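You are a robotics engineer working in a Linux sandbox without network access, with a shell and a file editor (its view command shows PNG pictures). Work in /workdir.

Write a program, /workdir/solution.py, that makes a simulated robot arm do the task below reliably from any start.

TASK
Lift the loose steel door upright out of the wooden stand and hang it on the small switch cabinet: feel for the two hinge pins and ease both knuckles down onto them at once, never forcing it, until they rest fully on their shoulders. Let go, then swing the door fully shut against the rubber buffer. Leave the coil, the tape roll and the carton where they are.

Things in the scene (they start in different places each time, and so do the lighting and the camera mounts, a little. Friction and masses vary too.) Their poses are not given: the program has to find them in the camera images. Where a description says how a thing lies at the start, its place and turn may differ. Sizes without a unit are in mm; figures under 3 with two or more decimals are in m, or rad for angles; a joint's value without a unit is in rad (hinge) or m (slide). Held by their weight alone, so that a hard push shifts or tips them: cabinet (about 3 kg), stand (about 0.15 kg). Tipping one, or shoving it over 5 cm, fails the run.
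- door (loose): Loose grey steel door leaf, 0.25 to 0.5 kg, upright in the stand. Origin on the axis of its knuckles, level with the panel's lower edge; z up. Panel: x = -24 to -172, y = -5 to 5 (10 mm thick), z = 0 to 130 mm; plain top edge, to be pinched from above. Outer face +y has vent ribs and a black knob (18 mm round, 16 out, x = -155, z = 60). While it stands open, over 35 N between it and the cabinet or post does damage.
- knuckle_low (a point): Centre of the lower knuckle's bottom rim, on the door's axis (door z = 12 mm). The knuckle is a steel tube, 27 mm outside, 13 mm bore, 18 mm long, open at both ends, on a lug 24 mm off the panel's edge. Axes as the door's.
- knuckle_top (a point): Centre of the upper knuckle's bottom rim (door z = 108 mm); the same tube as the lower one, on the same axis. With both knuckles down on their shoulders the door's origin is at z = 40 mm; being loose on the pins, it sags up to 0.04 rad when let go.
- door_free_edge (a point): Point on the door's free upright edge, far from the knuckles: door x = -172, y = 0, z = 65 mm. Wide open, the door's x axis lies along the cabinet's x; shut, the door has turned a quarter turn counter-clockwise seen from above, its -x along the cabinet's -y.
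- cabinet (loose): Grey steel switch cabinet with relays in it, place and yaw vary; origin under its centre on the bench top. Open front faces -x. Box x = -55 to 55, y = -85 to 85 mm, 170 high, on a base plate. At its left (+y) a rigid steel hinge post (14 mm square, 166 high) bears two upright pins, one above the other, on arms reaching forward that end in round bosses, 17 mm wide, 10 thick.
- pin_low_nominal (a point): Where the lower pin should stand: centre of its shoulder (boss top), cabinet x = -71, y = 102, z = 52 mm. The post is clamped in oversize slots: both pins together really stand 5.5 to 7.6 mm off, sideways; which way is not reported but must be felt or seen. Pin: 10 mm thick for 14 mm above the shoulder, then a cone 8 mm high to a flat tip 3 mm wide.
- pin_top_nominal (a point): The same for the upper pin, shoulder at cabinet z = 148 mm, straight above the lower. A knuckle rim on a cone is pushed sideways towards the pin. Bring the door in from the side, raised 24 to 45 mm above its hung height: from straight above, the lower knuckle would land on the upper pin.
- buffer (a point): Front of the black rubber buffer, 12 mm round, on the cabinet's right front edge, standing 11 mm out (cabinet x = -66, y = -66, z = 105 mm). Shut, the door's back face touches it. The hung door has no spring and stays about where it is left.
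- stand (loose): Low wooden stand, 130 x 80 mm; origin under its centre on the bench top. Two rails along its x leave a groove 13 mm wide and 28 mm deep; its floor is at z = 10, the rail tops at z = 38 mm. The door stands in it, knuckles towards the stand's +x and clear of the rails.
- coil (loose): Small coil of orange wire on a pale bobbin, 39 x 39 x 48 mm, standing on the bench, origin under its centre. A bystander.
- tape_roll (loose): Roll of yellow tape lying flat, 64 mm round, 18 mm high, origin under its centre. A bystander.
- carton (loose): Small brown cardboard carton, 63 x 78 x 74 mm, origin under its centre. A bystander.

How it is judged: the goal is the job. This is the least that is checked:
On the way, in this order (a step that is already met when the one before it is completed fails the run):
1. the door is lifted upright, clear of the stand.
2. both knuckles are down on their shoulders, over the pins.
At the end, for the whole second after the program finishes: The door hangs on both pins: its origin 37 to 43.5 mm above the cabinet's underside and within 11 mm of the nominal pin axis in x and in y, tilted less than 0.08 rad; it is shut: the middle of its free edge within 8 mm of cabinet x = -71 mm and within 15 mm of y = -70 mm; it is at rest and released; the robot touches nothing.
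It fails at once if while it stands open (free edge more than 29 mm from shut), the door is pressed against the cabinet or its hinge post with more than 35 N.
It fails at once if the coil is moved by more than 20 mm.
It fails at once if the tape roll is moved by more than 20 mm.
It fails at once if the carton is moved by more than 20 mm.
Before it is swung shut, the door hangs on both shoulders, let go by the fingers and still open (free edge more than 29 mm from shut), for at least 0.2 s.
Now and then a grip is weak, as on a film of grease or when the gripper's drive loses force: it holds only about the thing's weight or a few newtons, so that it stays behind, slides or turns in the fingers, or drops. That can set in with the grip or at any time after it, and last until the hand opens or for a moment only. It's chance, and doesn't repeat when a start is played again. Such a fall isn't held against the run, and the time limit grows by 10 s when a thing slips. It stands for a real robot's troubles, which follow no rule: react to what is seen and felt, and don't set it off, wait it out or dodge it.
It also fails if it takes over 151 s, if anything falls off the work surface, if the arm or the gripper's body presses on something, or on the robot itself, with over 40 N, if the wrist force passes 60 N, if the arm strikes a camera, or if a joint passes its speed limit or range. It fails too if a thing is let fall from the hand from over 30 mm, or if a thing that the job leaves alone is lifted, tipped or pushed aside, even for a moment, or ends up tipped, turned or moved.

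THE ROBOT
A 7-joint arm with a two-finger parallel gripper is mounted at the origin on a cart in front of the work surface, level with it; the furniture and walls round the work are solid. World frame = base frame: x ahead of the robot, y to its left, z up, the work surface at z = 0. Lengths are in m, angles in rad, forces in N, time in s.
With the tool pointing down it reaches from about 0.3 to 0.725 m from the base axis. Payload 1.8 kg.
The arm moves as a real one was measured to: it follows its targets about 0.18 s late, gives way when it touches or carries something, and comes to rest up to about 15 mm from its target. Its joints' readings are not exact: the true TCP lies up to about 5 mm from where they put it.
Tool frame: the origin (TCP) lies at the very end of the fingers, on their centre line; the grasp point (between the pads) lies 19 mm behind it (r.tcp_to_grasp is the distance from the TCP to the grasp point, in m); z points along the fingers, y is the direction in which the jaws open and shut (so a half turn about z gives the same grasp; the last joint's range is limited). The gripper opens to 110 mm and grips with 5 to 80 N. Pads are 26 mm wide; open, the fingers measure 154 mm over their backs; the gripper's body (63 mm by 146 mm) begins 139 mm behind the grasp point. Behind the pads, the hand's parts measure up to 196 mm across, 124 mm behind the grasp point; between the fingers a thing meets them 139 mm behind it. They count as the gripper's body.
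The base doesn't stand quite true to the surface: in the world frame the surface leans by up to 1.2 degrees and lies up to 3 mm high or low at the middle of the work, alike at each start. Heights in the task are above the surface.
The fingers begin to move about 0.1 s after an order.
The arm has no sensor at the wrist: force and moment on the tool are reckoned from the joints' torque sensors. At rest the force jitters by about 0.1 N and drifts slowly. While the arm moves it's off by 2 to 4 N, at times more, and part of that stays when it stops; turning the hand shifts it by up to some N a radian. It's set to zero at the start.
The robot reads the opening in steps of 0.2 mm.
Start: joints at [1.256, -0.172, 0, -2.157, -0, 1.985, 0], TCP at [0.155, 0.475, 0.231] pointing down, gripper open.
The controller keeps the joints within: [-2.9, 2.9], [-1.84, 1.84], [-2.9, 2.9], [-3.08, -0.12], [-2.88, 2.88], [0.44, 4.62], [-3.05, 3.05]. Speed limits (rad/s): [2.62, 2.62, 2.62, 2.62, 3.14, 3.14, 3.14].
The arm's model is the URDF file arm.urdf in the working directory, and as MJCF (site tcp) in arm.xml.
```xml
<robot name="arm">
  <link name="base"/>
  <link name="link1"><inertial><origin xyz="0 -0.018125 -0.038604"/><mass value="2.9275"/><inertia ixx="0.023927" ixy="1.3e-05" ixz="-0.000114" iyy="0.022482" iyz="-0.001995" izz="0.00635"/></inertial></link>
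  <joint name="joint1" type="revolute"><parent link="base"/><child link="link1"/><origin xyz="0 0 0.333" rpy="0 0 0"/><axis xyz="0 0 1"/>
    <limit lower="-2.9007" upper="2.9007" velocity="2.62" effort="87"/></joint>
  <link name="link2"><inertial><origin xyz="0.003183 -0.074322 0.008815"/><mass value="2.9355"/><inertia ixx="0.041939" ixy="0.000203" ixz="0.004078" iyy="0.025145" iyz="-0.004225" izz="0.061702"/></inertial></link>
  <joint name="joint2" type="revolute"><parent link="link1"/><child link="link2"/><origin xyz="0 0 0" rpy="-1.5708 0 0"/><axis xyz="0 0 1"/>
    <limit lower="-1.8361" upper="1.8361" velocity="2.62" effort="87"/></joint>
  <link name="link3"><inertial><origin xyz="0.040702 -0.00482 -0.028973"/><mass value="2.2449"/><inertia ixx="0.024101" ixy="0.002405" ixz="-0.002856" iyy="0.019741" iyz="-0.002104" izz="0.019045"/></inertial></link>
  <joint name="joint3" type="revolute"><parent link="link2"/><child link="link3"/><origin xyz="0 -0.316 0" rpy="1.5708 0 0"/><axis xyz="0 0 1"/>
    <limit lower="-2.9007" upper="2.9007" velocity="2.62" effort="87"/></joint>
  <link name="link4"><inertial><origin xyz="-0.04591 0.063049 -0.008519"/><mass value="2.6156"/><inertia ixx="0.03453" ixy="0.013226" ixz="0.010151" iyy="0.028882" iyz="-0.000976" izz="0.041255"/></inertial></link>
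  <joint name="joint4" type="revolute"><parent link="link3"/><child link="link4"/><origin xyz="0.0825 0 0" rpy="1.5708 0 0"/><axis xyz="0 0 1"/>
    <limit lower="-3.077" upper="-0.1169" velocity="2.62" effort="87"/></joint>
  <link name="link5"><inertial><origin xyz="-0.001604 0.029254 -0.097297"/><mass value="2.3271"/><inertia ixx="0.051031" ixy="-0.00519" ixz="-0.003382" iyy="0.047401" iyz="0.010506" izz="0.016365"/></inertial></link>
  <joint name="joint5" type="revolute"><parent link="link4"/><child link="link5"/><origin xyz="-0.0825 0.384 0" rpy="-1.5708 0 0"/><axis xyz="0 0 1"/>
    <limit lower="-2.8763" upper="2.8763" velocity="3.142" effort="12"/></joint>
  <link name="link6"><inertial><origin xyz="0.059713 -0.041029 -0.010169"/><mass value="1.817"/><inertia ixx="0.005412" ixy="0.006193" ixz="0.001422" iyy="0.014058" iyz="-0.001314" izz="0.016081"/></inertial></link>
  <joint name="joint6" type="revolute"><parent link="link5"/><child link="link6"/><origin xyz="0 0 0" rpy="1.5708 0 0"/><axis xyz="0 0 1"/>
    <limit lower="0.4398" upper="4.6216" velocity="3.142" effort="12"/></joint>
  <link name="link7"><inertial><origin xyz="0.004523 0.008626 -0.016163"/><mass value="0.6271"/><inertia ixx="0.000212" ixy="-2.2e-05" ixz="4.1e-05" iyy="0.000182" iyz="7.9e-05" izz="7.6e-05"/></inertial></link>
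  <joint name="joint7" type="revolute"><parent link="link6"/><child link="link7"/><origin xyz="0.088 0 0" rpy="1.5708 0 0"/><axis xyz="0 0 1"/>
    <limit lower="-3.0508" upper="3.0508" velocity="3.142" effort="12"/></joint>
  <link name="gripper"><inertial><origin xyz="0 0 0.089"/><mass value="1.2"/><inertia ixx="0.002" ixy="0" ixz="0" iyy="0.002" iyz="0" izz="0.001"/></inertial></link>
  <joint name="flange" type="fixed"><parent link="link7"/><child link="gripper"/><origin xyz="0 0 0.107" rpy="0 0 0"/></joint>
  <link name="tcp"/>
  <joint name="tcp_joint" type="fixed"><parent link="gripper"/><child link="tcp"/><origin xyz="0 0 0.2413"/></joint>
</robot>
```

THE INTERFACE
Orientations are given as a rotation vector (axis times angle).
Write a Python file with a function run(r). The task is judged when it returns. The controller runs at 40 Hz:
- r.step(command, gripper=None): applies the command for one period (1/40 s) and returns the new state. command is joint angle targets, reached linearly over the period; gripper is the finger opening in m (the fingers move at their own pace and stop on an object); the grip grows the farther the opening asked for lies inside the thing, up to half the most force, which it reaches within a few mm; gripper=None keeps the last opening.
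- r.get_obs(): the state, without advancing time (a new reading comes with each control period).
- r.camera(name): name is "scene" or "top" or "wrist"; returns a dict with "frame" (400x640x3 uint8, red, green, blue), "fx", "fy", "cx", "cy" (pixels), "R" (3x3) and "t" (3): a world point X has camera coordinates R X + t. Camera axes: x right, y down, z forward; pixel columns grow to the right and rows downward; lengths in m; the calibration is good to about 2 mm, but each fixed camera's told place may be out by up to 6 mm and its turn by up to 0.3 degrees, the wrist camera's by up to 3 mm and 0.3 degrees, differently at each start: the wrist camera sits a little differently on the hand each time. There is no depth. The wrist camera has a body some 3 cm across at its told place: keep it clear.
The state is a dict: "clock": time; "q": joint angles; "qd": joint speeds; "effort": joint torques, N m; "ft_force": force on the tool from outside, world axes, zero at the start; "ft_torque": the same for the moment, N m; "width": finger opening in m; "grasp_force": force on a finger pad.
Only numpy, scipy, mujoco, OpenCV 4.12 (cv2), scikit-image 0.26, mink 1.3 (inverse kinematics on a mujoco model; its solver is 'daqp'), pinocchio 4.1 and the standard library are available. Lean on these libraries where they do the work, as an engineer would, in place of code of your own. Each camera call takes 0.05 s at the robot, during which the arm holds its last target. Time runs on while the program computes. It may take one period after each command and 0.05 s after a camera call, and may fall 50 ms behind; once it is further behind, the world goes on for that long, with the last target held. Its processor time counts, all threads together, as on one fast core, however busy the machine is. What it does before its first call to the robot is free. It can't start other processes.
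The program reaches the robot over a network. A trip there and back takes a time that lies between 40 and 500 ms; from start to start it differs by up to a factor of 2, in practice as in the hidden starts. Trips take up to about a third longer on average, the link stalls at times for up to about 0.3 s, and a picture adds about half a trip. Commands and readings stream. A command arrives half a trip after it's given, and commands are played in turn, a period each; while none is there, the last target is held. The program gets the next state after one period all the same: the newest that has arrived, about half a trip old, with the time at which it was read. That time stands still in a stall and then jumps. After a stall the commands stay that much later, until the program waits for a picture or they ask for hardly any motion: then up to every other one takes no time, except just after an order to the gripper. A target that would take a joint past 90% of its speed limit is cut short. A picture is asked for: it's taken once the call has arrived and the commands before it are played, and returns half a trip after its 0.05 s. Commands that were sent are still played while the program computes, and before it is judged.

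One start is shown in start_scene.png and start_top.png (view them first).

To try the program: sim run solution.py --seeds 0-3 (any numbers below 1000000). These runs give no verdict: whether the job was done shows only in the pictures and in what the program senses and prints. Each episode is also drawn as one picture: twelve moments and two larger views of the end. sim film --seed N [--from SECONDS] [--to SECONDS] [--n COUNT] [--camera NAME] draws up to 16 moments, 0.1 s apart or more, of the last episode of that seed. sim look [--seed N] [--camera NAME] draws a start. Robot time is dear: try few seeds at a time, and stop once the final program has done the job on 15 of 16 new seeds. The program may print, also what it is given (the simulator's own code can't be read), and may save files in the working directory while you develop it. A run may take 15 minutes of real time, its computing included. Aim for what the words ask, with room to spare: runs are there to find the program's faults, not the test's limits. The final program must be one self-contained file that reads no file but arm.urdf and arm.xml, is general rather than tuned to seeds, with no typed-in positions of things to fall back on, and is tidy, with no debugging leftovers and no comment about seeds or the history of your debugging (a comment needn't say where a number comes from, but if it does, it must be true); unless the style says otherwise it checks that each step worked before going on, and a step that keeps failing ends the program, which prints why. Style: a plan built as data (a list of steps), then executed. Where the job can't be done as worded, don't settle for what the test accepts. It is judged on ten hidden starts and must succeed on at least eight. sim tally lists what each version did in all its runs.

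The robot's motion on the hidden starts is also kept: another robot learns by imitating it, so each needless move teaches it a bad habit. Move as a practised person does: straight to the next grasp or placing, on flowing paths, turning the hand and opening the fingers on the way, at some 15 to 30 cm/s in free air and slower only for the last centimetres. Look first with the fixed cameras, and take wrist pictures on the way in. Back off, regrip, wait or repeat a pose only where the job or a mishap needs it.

View /workdir/start_scene.png

View /workdir/start_top.png

```bash
cd /workdir; ls -la; cat arm.xml; sim --help; sim run --help; sim look --help; sim film --help; nproc; free -g
```

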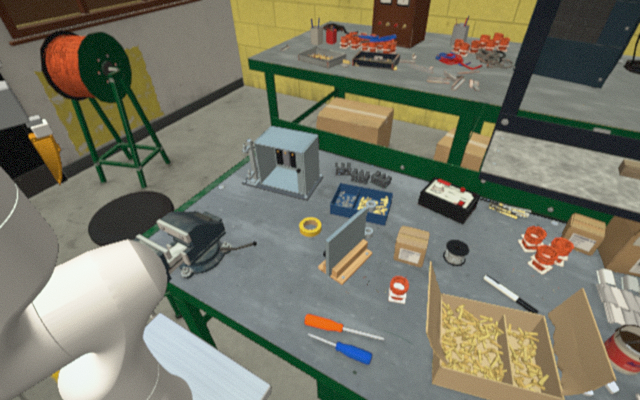

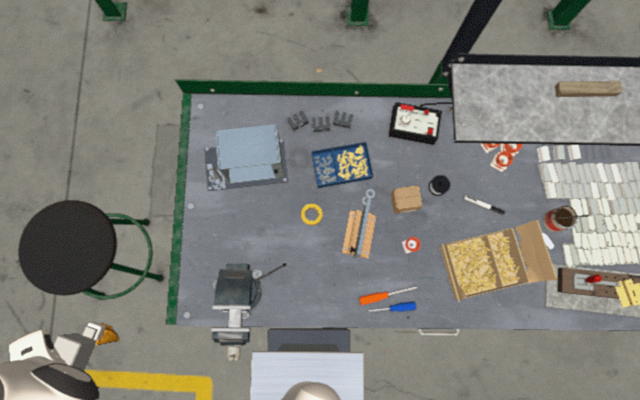

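```text
total 896
drwxr-xr-x  3 agent agent   4096 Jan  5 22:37 .
drwxr-xr-x 23 root  root    4096 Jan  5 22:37 ..
-rw-r--r--  1 agent agent   3548 Jan  1  1970 arm.urdf
-rw-r--r--  1 agent agent   2522 Jan  1  1970 arm.xml
drwxr-xr-x  2 agent agent   4096 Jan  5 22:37 pics
-rw-r--r--  1 agent agent 461310 Jan  1  1970 start_scene.png
-rw-r--r--  1 agent agent 431746 Jan  1  1970 start_top.png
<mujoco model="arm">
  <compiler angle="radian" eulerseq="XYZ"/>
  <worldbody>
    <body name="link1" pos="0 0 0.333" euler="0 0 0">
      <joint name="joint1" axis="0 0 1" range="-2.9007 2.9007" armature="0.0803"/>
      <inertial pos="0 -0.018125 -0.038604" mass="2.9275" fullinertia="0.023927 0.022482 0.00635 1.3e-05 -0.000114 -0.001995"/>
      <body name="link2" pos="0 0 0" euler="-1.5708 0 0">
        <joint name="joint2" axis="0 0 1" range="-1.8361 1.8361" armature="0.0133"/>
        <inertial pos="0.003183 -0.074322 0.008815" mass="2.9355" fullinertia="0.041939 0.025145 0.061702 0.000203 0.004078 -0.004225"/>
        <body name="link3" pos="0 -0.316 0" euler="1.5708 0 0">
          <joint name="joint3" axis="0 0 1" range="-2.9007 2.9007" armature="0.0404"/>
          <inertial pos="0.040702 -0.00482 -0.028973" mass="2.2449" fullinertia="0.024101 0.019741 0.019045 0.002405 -0.002856 -0.002104"/>
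          <body name="link4" pos="0.0825 0 0" euler="1.5708 0 0">
            <joint name="joint4" axis="0 0 1" range="-3.077 -0.1169" armature="0.0903"/>
            <inertial pos="-0.04591 0.063049 -0.008519" mass="2.6156" fullinertia="0.03453 0.028882 0.041255 0.013226 0.010151 -0.000976"/>
            <body name="link5" pos="-0.0825 0.384 0" euler="-1.5708 0 0">
              <joint name="joint5" axis="0 0 1" range="-2.8763 2.8763" armature="0.109"/>
              <inertial pos="-0.001604 0.029254 -0.097297" mass="2.3271" fullinertia="0.051031 0.047401 0.016365 -0.00519 -0.003382 0.010506"/>
              <body name="link6" pos="0 0 0" euler="1.5708 0 0">
                <joint name="joint6" axis="0 0 1" range="0.4398 4.6216" armature="0.0854"/>
                <inertial pos="0.059713 -0.041029 -0.010169" mass="1.817" fullinertia="0.005412 0.014058 0.016081 0.006193 0.001422 -0.001314"/>
                <body name="link7" pos="0.088 0 0" euler="1.5708 0 0">
                  <joint name="joint7" axis="0 0 1" range="-3.0508 3.0508" armature="0.0305"/>
                  <inertial pos="0.004523 0.008626 -0.016163" mass="0.6271" fullinertia="0.000212 0.000182 7.6e-05 -2.2e-05 4.1e-05 7.9e-05"/>
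                  <body name="gripper" pos="0 0 0.107" euler="0 0 0">
                    <inertial pos="0 0 0.089" mass="1.2" diaginertia="0.002 0.002 0.001"/>
                    <site name="tcp" pos="0 0 0.2413"/>
                  </body>
                </body>
              </body>
            </body>
          </body>
        </body>
      </body>
    </body>
  </worldbody>
</mujoco>usage: sim [-h] {run,look,film,tally} ...

positional arguments:
  {run,look,film,tally}

options:
  -h, --help            show this help message and exit
usage: sim run [-h] [--seeds SEEDS] [--film] program

positional arguments:
  program

options:
  -h, --help     show this help message and exit
  --seeds SEEDS
  --film
usage: sim look [-h] [--seed SEED] [--camera CAMERA]

options:
  -h, --help       show this help message and exit
  --seed SEED
  --camera CAMERA
usage: sim film [-h] [--seed SEED] [--from START] [--to STOP] [--n N]
                [--camera CAMERA]

options:
  -h, --help       show this help message and exit
  --seed SEED
  --from START
  --to STOP
  --n N
  --camera CAMERA
4
               total        used        free      shared  buff/cache   available
Mem:               7           0           6           0           0           7
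Swap:              0           0           0
```

```bash
cd /workdir; mkdir -p dev; cat > dev/snap.py <<'E'
import numpy as np, pickle, time, glob
def run(r):
    o=r.get_obs(); d={'obs':o}
    for n in ['top','scene','wrist']:
        d[n]=r.camera(n); print(n,{k:np.round(v,4).tolist() for k,v in d[n].items() if k!='frame'}, 'pos',-np.array(d[n]['R']).T@d[n]['t'], r.get_obs()['clock'])
    print(o, r.tcp_to_grasp, [a for a in dir(r) if not a.startswith('_')])
    pickle.dump(d,open('dev/snap_%.5f.pkl'%d['top']['t'][0],'wb'))
E
time sim run dev/snap.py --seeds 0-3; ls dev pics; for s in 4 5; do sim look --seed $s; done
```

```text
seed 0: ran (2.76 s)
  peaks (forces smoothed over 0.04 s; joint_speed as a share of its limit): {'wrist_N': 0.04, 'joint_speed': 0.0}
  printed:
    top {'fx': 470.7161, 'fy': 470.7161, 'cx': 320.006, 'cy': 203.6487, 'R': [[0.0026, -1.0, -0.0019], [-0.9866, -0.0023, -0.1632], [0.1632, 0.0023, -0.9866]], 't': [-0.002, 0.5703, 1.331]} pos [ 0.34552485 -0.00367601  1.40618185] 0.3417
    scene {'fx': 335.9652, 'fy': 335.9652, 'cx': 320.457, 'cy': 199.011, 'R': [[0.5125, -0.858, -0.0329], [-0.575, -0.3145, -0.7553], [0.6377, 0.406, -0.6546]], 't': [-0.2967, 0.3774, 0.6366]} pos [-0.0368963  -0.39441707  0.69199417] 0.825
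    wrist {'fx': 279.967, 'fy': 279.967, 'cx': 317.6963, 'cy': 202.143, 'R': [[0.9508, -0.31, -0.0001], [-0.3036, -0.9313, 0.2011], [-0.0625, -0.1912, -0.9796]], 't': [0.0106, 0.4633, 0.5588]} pos [0.16550192 0.54158643 0.45421395] 1.3167
    {'clock': 0.0, 'q': array([ 1.25599282e+00, -1.72526920e-01, -4.95551980e-05, -2.15572456e+00,
            2.50687517e-08,  1.98489927e+00,  1.40835825e-05]), 'qd': array([-0.00205288, -0.00032591, -0.0016933 ,  0.00025486,  0.00096339,
            0.00299854,  0.00016466]), 'effort': array([ -0.21272306, -26.75920929,  -0.38244617,  24.94941163,
             0.7425267 ,   2.62065629,   0.16678908]), 'ft_force': array([0., 0., 0.]), 'ft_torque': array([-0.00352302, -0.00227882, -0.00529918]), 'grasp_force': 0.0, 'width': 0.11046600000000001} 0.0189 ['Unreachable', 'camera', 'get_obs', 'step', 'tcp_to_grasp']
seed 1: ran (3.63 s)
  peaks (forces smoothed over 0.04 s; joint_speed as a share of its limit): {'wrist_N': 0.04, 'joint_speed': 0.0}
  printed:
    top {'fx': 470.7161, 'fy': 470.7161, 'cx': 320.006, 'cy': 203.6487, 'R': [[-0.0191, -0.9998, -0.0001], [-0.9901, 0.0189, -0.1389], [0.1389, -0.0026, -0.9903]], 't': [-0.0076, 0.5368, 1.3401]} pos [ 0.34527043 -0.0143482   1.40165607] 0.5333
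    scene {'fx': 335.9652, 'fy': 335.9652, 'cx': 320.457, 'cy': 199.011, 'R': [[0.5248, -0.8512, -0.0109], [-0.5547, -0.3323, -0.7628], [0.6457, 0.4063, -0.6466]], 't': [-0.3017, 0.3934, 0.6153]} pos [-0.02070715 -0.37604307  0.69462829] 1.3083
    wrist {'fx': 279.967, 'fy': 279.967, 'cx': 317.6963, 'cy': 202.143, 'R': [[0.9508, -0.31, -0.0001], [-0.3036, -0.9313, 0.2011], [-0.0625, -0.1912, -0.9796]], 't': [0.0106, 0.4633, 0.5588]} pos [0.16550442 0.54158555 0.45421047] 2.0833
    {'clock': 0.0, 'q': array([ 1.25600183e+00, -1.72518661e-01, -6.21238698e-05, -2.15573353e+00,
            2.57097703e-06,  1.98492311e+00, -3.73019643e-06]), 'qd': array([-0.00175038,  0.00044235,  0.00225349,  0.00204448,  0.00122306,
            0.0014283 ,  0.00075733]), 'effort': array([ -0.21087699, -26.74547279,  -0.37584253,  24.96576341,
             0.75476301,   2.62593207,   0.166574  ]), 'ft_force': array([0., 0., 0.]), 'ft_torque': array([ 0.00522929, -0.01196437,  0.00353978]), 'grasp_force': 0.0, 'width': 0.11046600000000001} 0.0189 ['Unreachable', 'camera', 'get_obs', 'step', 'tcp_to_grasp']
seed 2: ran (3.08 s)
  peaks (forces smoothed over 0.04 s; joint_speed as a share of its limit): {'wrist_N': 0.04, 'joint_speed': 0.0}
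  printed:
    top {'fx': 470.7161, 'fy': 470.7161, 'cx': 320.006, 'cy': 203.6487, 'R': [[-0.0291, -0.9995, -0.0116], [-0.9869, 0.0306, -0.1585], [0.1588, 0.0068, -0.9873]], 't': [0.0042, 0.5548, 1.3599]} pos [ 0.33173903 -0.02199086  1.43058682] 0.4167
    scene {'fx': 335.9652, 'fy': 335.9652, 'cx': 320.457, 'cy': 199.011, 'R': [[0.526, -0.8505, -0.0057], [-0.5605, -0.3416, -0.7544], [0.6397, 0.4, -0.6564]], 't': [-0.3099, 0.3705, 0.6443]} pos [-0.04150268 -0.39475221  0.70061658] 1.0083
    wrist {'fx': 279.967, 'fy': 279.967, 'cx': 317.6963, 'cy': 202.143, 'R': [[0.9508, -0.31, -0.0001], [-0.3036, -0.9313, 0.2011], [-0.0625, -0.1912, -0.9796]], 't': [0.0106, 0.4633, 0.5588]} pos [0.16551074 0.54158904 0.4542077 ] 1.6
    {'clock': 0.0, 'q': array([ 1.25601397e+00, -1.72518352e-01, -5.63274223e-05, -2.15572540e+00,
           -7.23435968e-06,  1.98493034e+00,  2.27606667e-06]), 'qd': array([ 0.00130536,  0.00126773,  0.00125967, -0.00125327,  0.00096769,
            0.00037276,  0.00011787]), 'effort': array([ -0.21297087, -26.75808134,  -0.39637283,  24.9492618 ,
             0.74628996,   2.62158857,   0.15193087]), 'ft_force': array([0., 0., 0.]), 'ft_torque': array([ 0.00131698,  0.00687076, -0.00374207]), 'grasp_force': 0.0, 'width': 0.11046600000000001} 0.0189 ['Unreachable', 'camera', 'get_obs', 'step', 'tcp_to_grasp']
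seed 3: ran (3.0 s)
  peaks (forces smoothed over 0.04 s; joint_speed as a share of its limit): {'wrist_N': 0.04, 'joint_speed': 0.0}
  printed:
    top {'fx': 470.7161, 'fy': 470.7161, 'cx': 320.006, 'cy': 203.6487, 'R': [[-0.0124, -0.9999, -0.0087], [-0.9892, 0.0135, -0.1459], [0.146, 0.0067, -0.9893]], 't': [-0.0058, 0.5515, 1.3596]} pos [ 0.34695439 -0.022396    1.42539835] 0.4
    scene {'fx': 335.9652, 'fy': 335.9652, 'cx': 320.457, 'cy': 199.011, 'R': [[0.5612, -0.8275, 0.0141], [-0.5315, -0.3735, -0.7603], [0.6344, 0.4192, -0.6495]], 't': [-0.3091, 0.3758, 0.6386]} pos [-0.03192073 -0.38309347  0.70486315] 0.9667
    wrist {'fx': 279.967, 'fy': 279.967, 'cx': 317.6963, 'cy': 202.143, 'R': [[0.9508, -0.31, -0.0001], [-0.3036, -0.9313, 0.2011], [-0.0625, -0.1912, -0.9796]], 't': [0.0106, 0.4633, 0.5588]} pos [0.16550454 0.54158684 0.45421177] 1.5333
    {'clock': 0.0, 'q': array([ 1.25600522e+00, -1.72519974e-01, -6.53290104e-05, -2.15572642e+00,
            1.47007876e-05,  1.98491836e+00,  5.11795071e-06]), 'qd': array([ 2.25535095e-04,  1.67601073e-03, -3.88294789e-04, -7.71615619e-04,
           -3.45440458e-05, -1.40065004e-03, -1.51907138e-04]), 'effort': array([ -0.19902474, -26.75221538,  -0.38920115,  24.9367169 ,
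             0.74593284,   2.62956158,   0.16944087]), 'ft_force': array([0., 0., 0.]), 'ft_torque': array([-0.00348032, -0.00483827, -0.00739856]), 'grasp_force': 0.0, 'width': 0.11046600000000001} 0.0189 ['Unreachable', 'camera', 'get_obs', 'step', 'tcp_to_grasp']
4 run
dev:
snap.py
snap_-0.00196.pkl
snap_-0.00576.pkl
snap_-0.00765.pkl
snap_0.00422.pkl

pics:
picture: /workdir/pics/look_1.png
picture: /workdir/pics/look_2.png

real	0m5.700s
user	0m0.020s
sys	0m0.004s
```

```bash
cd /workdir; cat > dev/v.py <<'E'
import pickle,glob,cv2,numpy as np
fs=['dev/snap_-0.00196.pkl','dev/snap_-0.00765.pkl','dev/snap_0.00422.pkl','dev/snap_-0.00576.pkl']
T=[];S=[]
for f in fs:
    d=pickle.load(open(f,'rb'))
    T.append(cv2.resize(d['top']['frame'][90:310,170:470],None,fx=3,fy=3,interpolation=cv2.INTER_CUBIC))
    S.append(cv2.resize(d['scene']['frame'][100:320,190:490],None,fx=3,fy=3,interpolation=cv2.INTER_CUBIC))
for n,L in (('T',T),('S',S)):
    cv2.imwrite(f'dev/{n}.png',np.vstack([np.hstack(L[:2]),np.hstack(L[2:])])[...,::-1])
cv2.imwrite('dev/W.png',d['wrist']['frame'][...,::-1])
E
python3 dev/v.py
```

View /workdir/dev/T.png

View /workdir/dev/S.png

View /workdir/dev/W.png

View /workdir/pics/look_1.png

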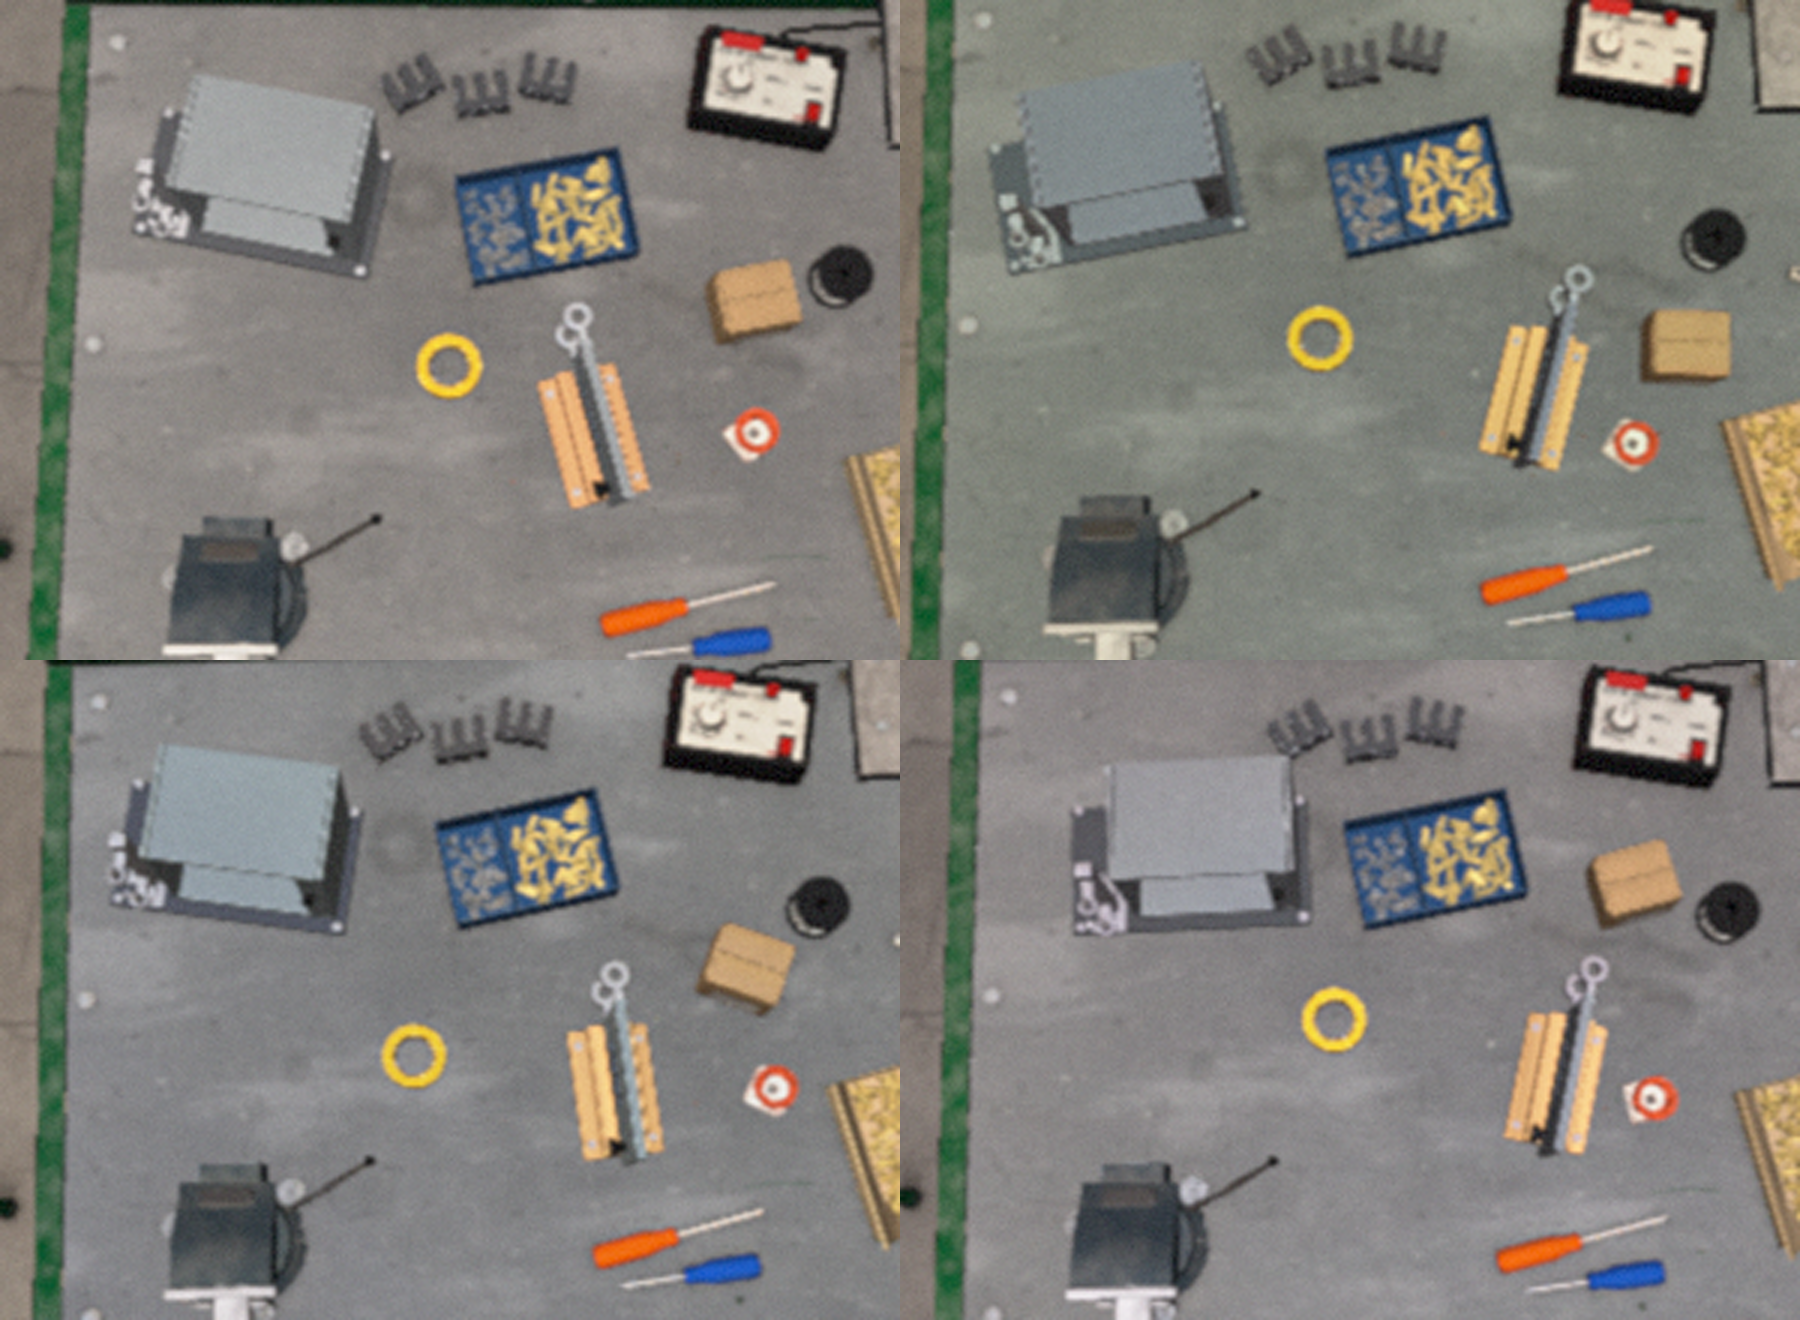

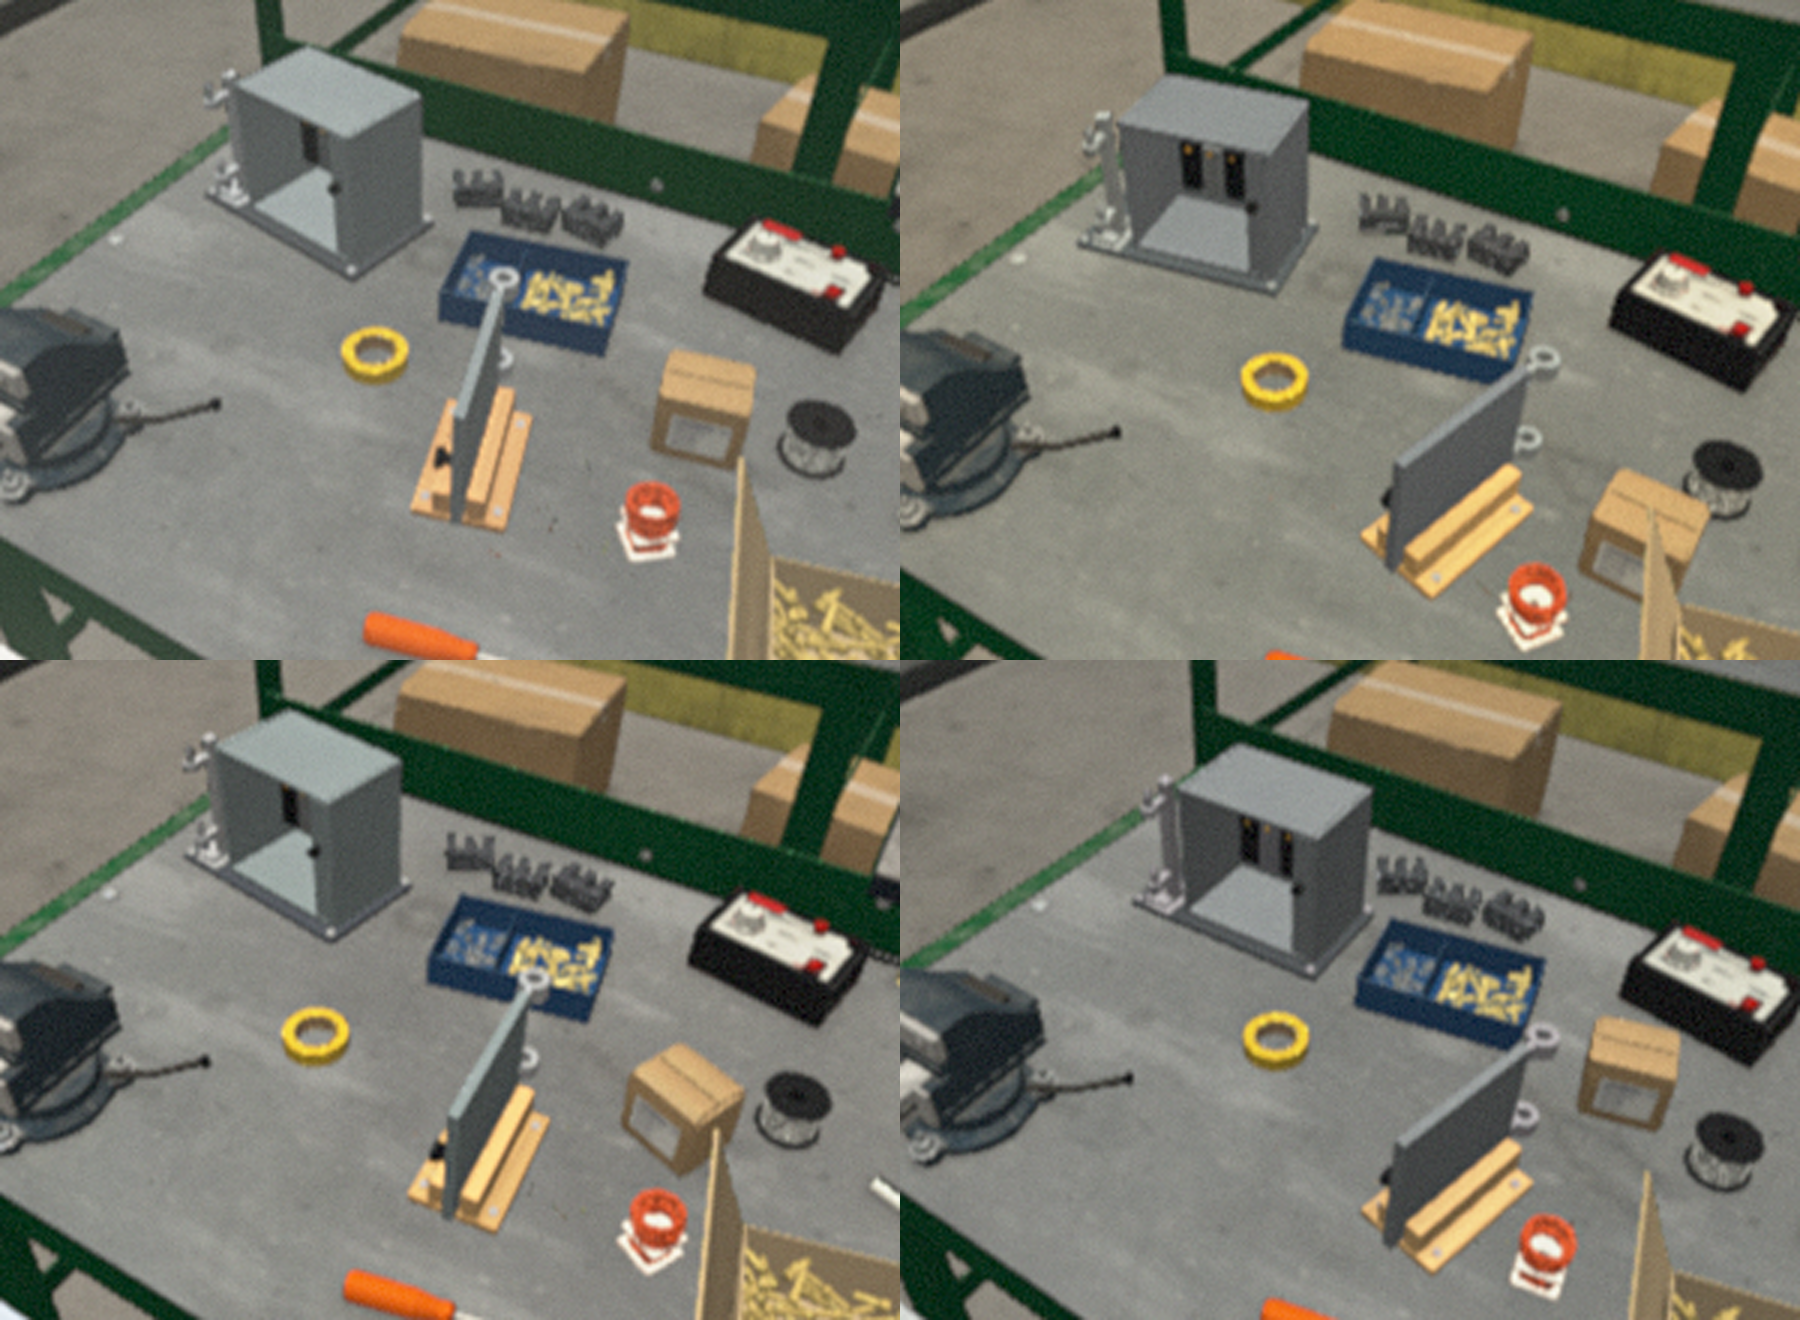

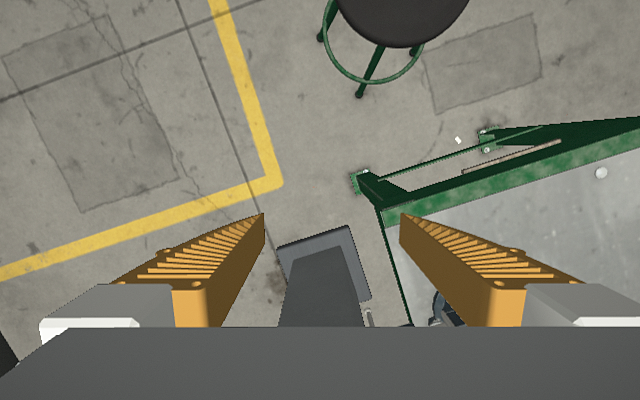

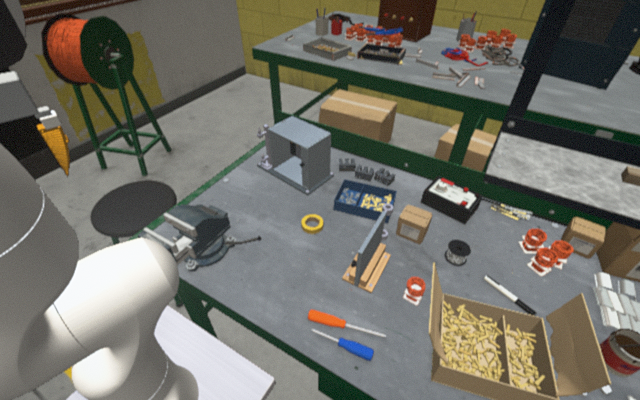

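```bash
cd /workdir; cat > dev/px.py <<'E'
import pickle,numpy as np
d=pickle.load(open('dev/snap_-0.00196.pkl','rb'))['top']
def bp(u,v,z):
    u=(u+.5)/3-.5+170;v=(v+.5)/3-.5+90
    R=np.array(d['R']);c=-R.T@d['t'];w=R.T@[(u-d['cx'])/d['fx'],(v-d['cy'])/d['fy'],1];return (c+w*(z-c[2])/w[2]).round(4)
print('top',[bp(*p,.17) for p in [(193,75),(375,107),(349,222),(166,188)]])
print('plate',[bp(*p,.006) for p in [(394,150),(367,279),(131,234),(161,106)]])
print('door',bp(578,316,.136),bp(627,494,.14))
print('vise',bp(240,518,.08),bp(378,518,.05))
E
python3 dev/px.py; python3 -c "import matplotlib; print(matplotlib.__version__)"; sim tally
```

```text
top [array([0.7974, 0.2362, 0.17  ]), array([0.7671, 0.0691, 0.17  ]), array([0.6592, 0.0913, 0.17  ]), array([0.6904, 0.2572, 0.17  ])]
plate [array([0.777 , 0.0587, 0.006 ]), array([0.6415, 0.0848, 0.006 ]), array([0.6878, 0.3257, 0.006 ]), array([0.8237, 0.3   , 0.006 ])]
door [ 0.5799 -0.1168  0.136 ] [ 0.4177 -0.1582  0.14  ]
vise [0.3979 0.1958 0.08  ] [0.3995 0.0686 0.05  ]
version 1, dev/snap.py: 4 runs, on seeds 0-3; peak wrist force 0 N, highest fall 0 mm, largest shift of a thing to be left alone 0 mm
The program as it stands hasn't run.
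Traceback (most recent call last):
  File "<string>", line 1, in <module>
    import matplotlib; print(matplotlib.__version__)
    ^^^^^^^^^^^^^^^^^
ModuleNotFoundError: No module named 'matplotlib'
```

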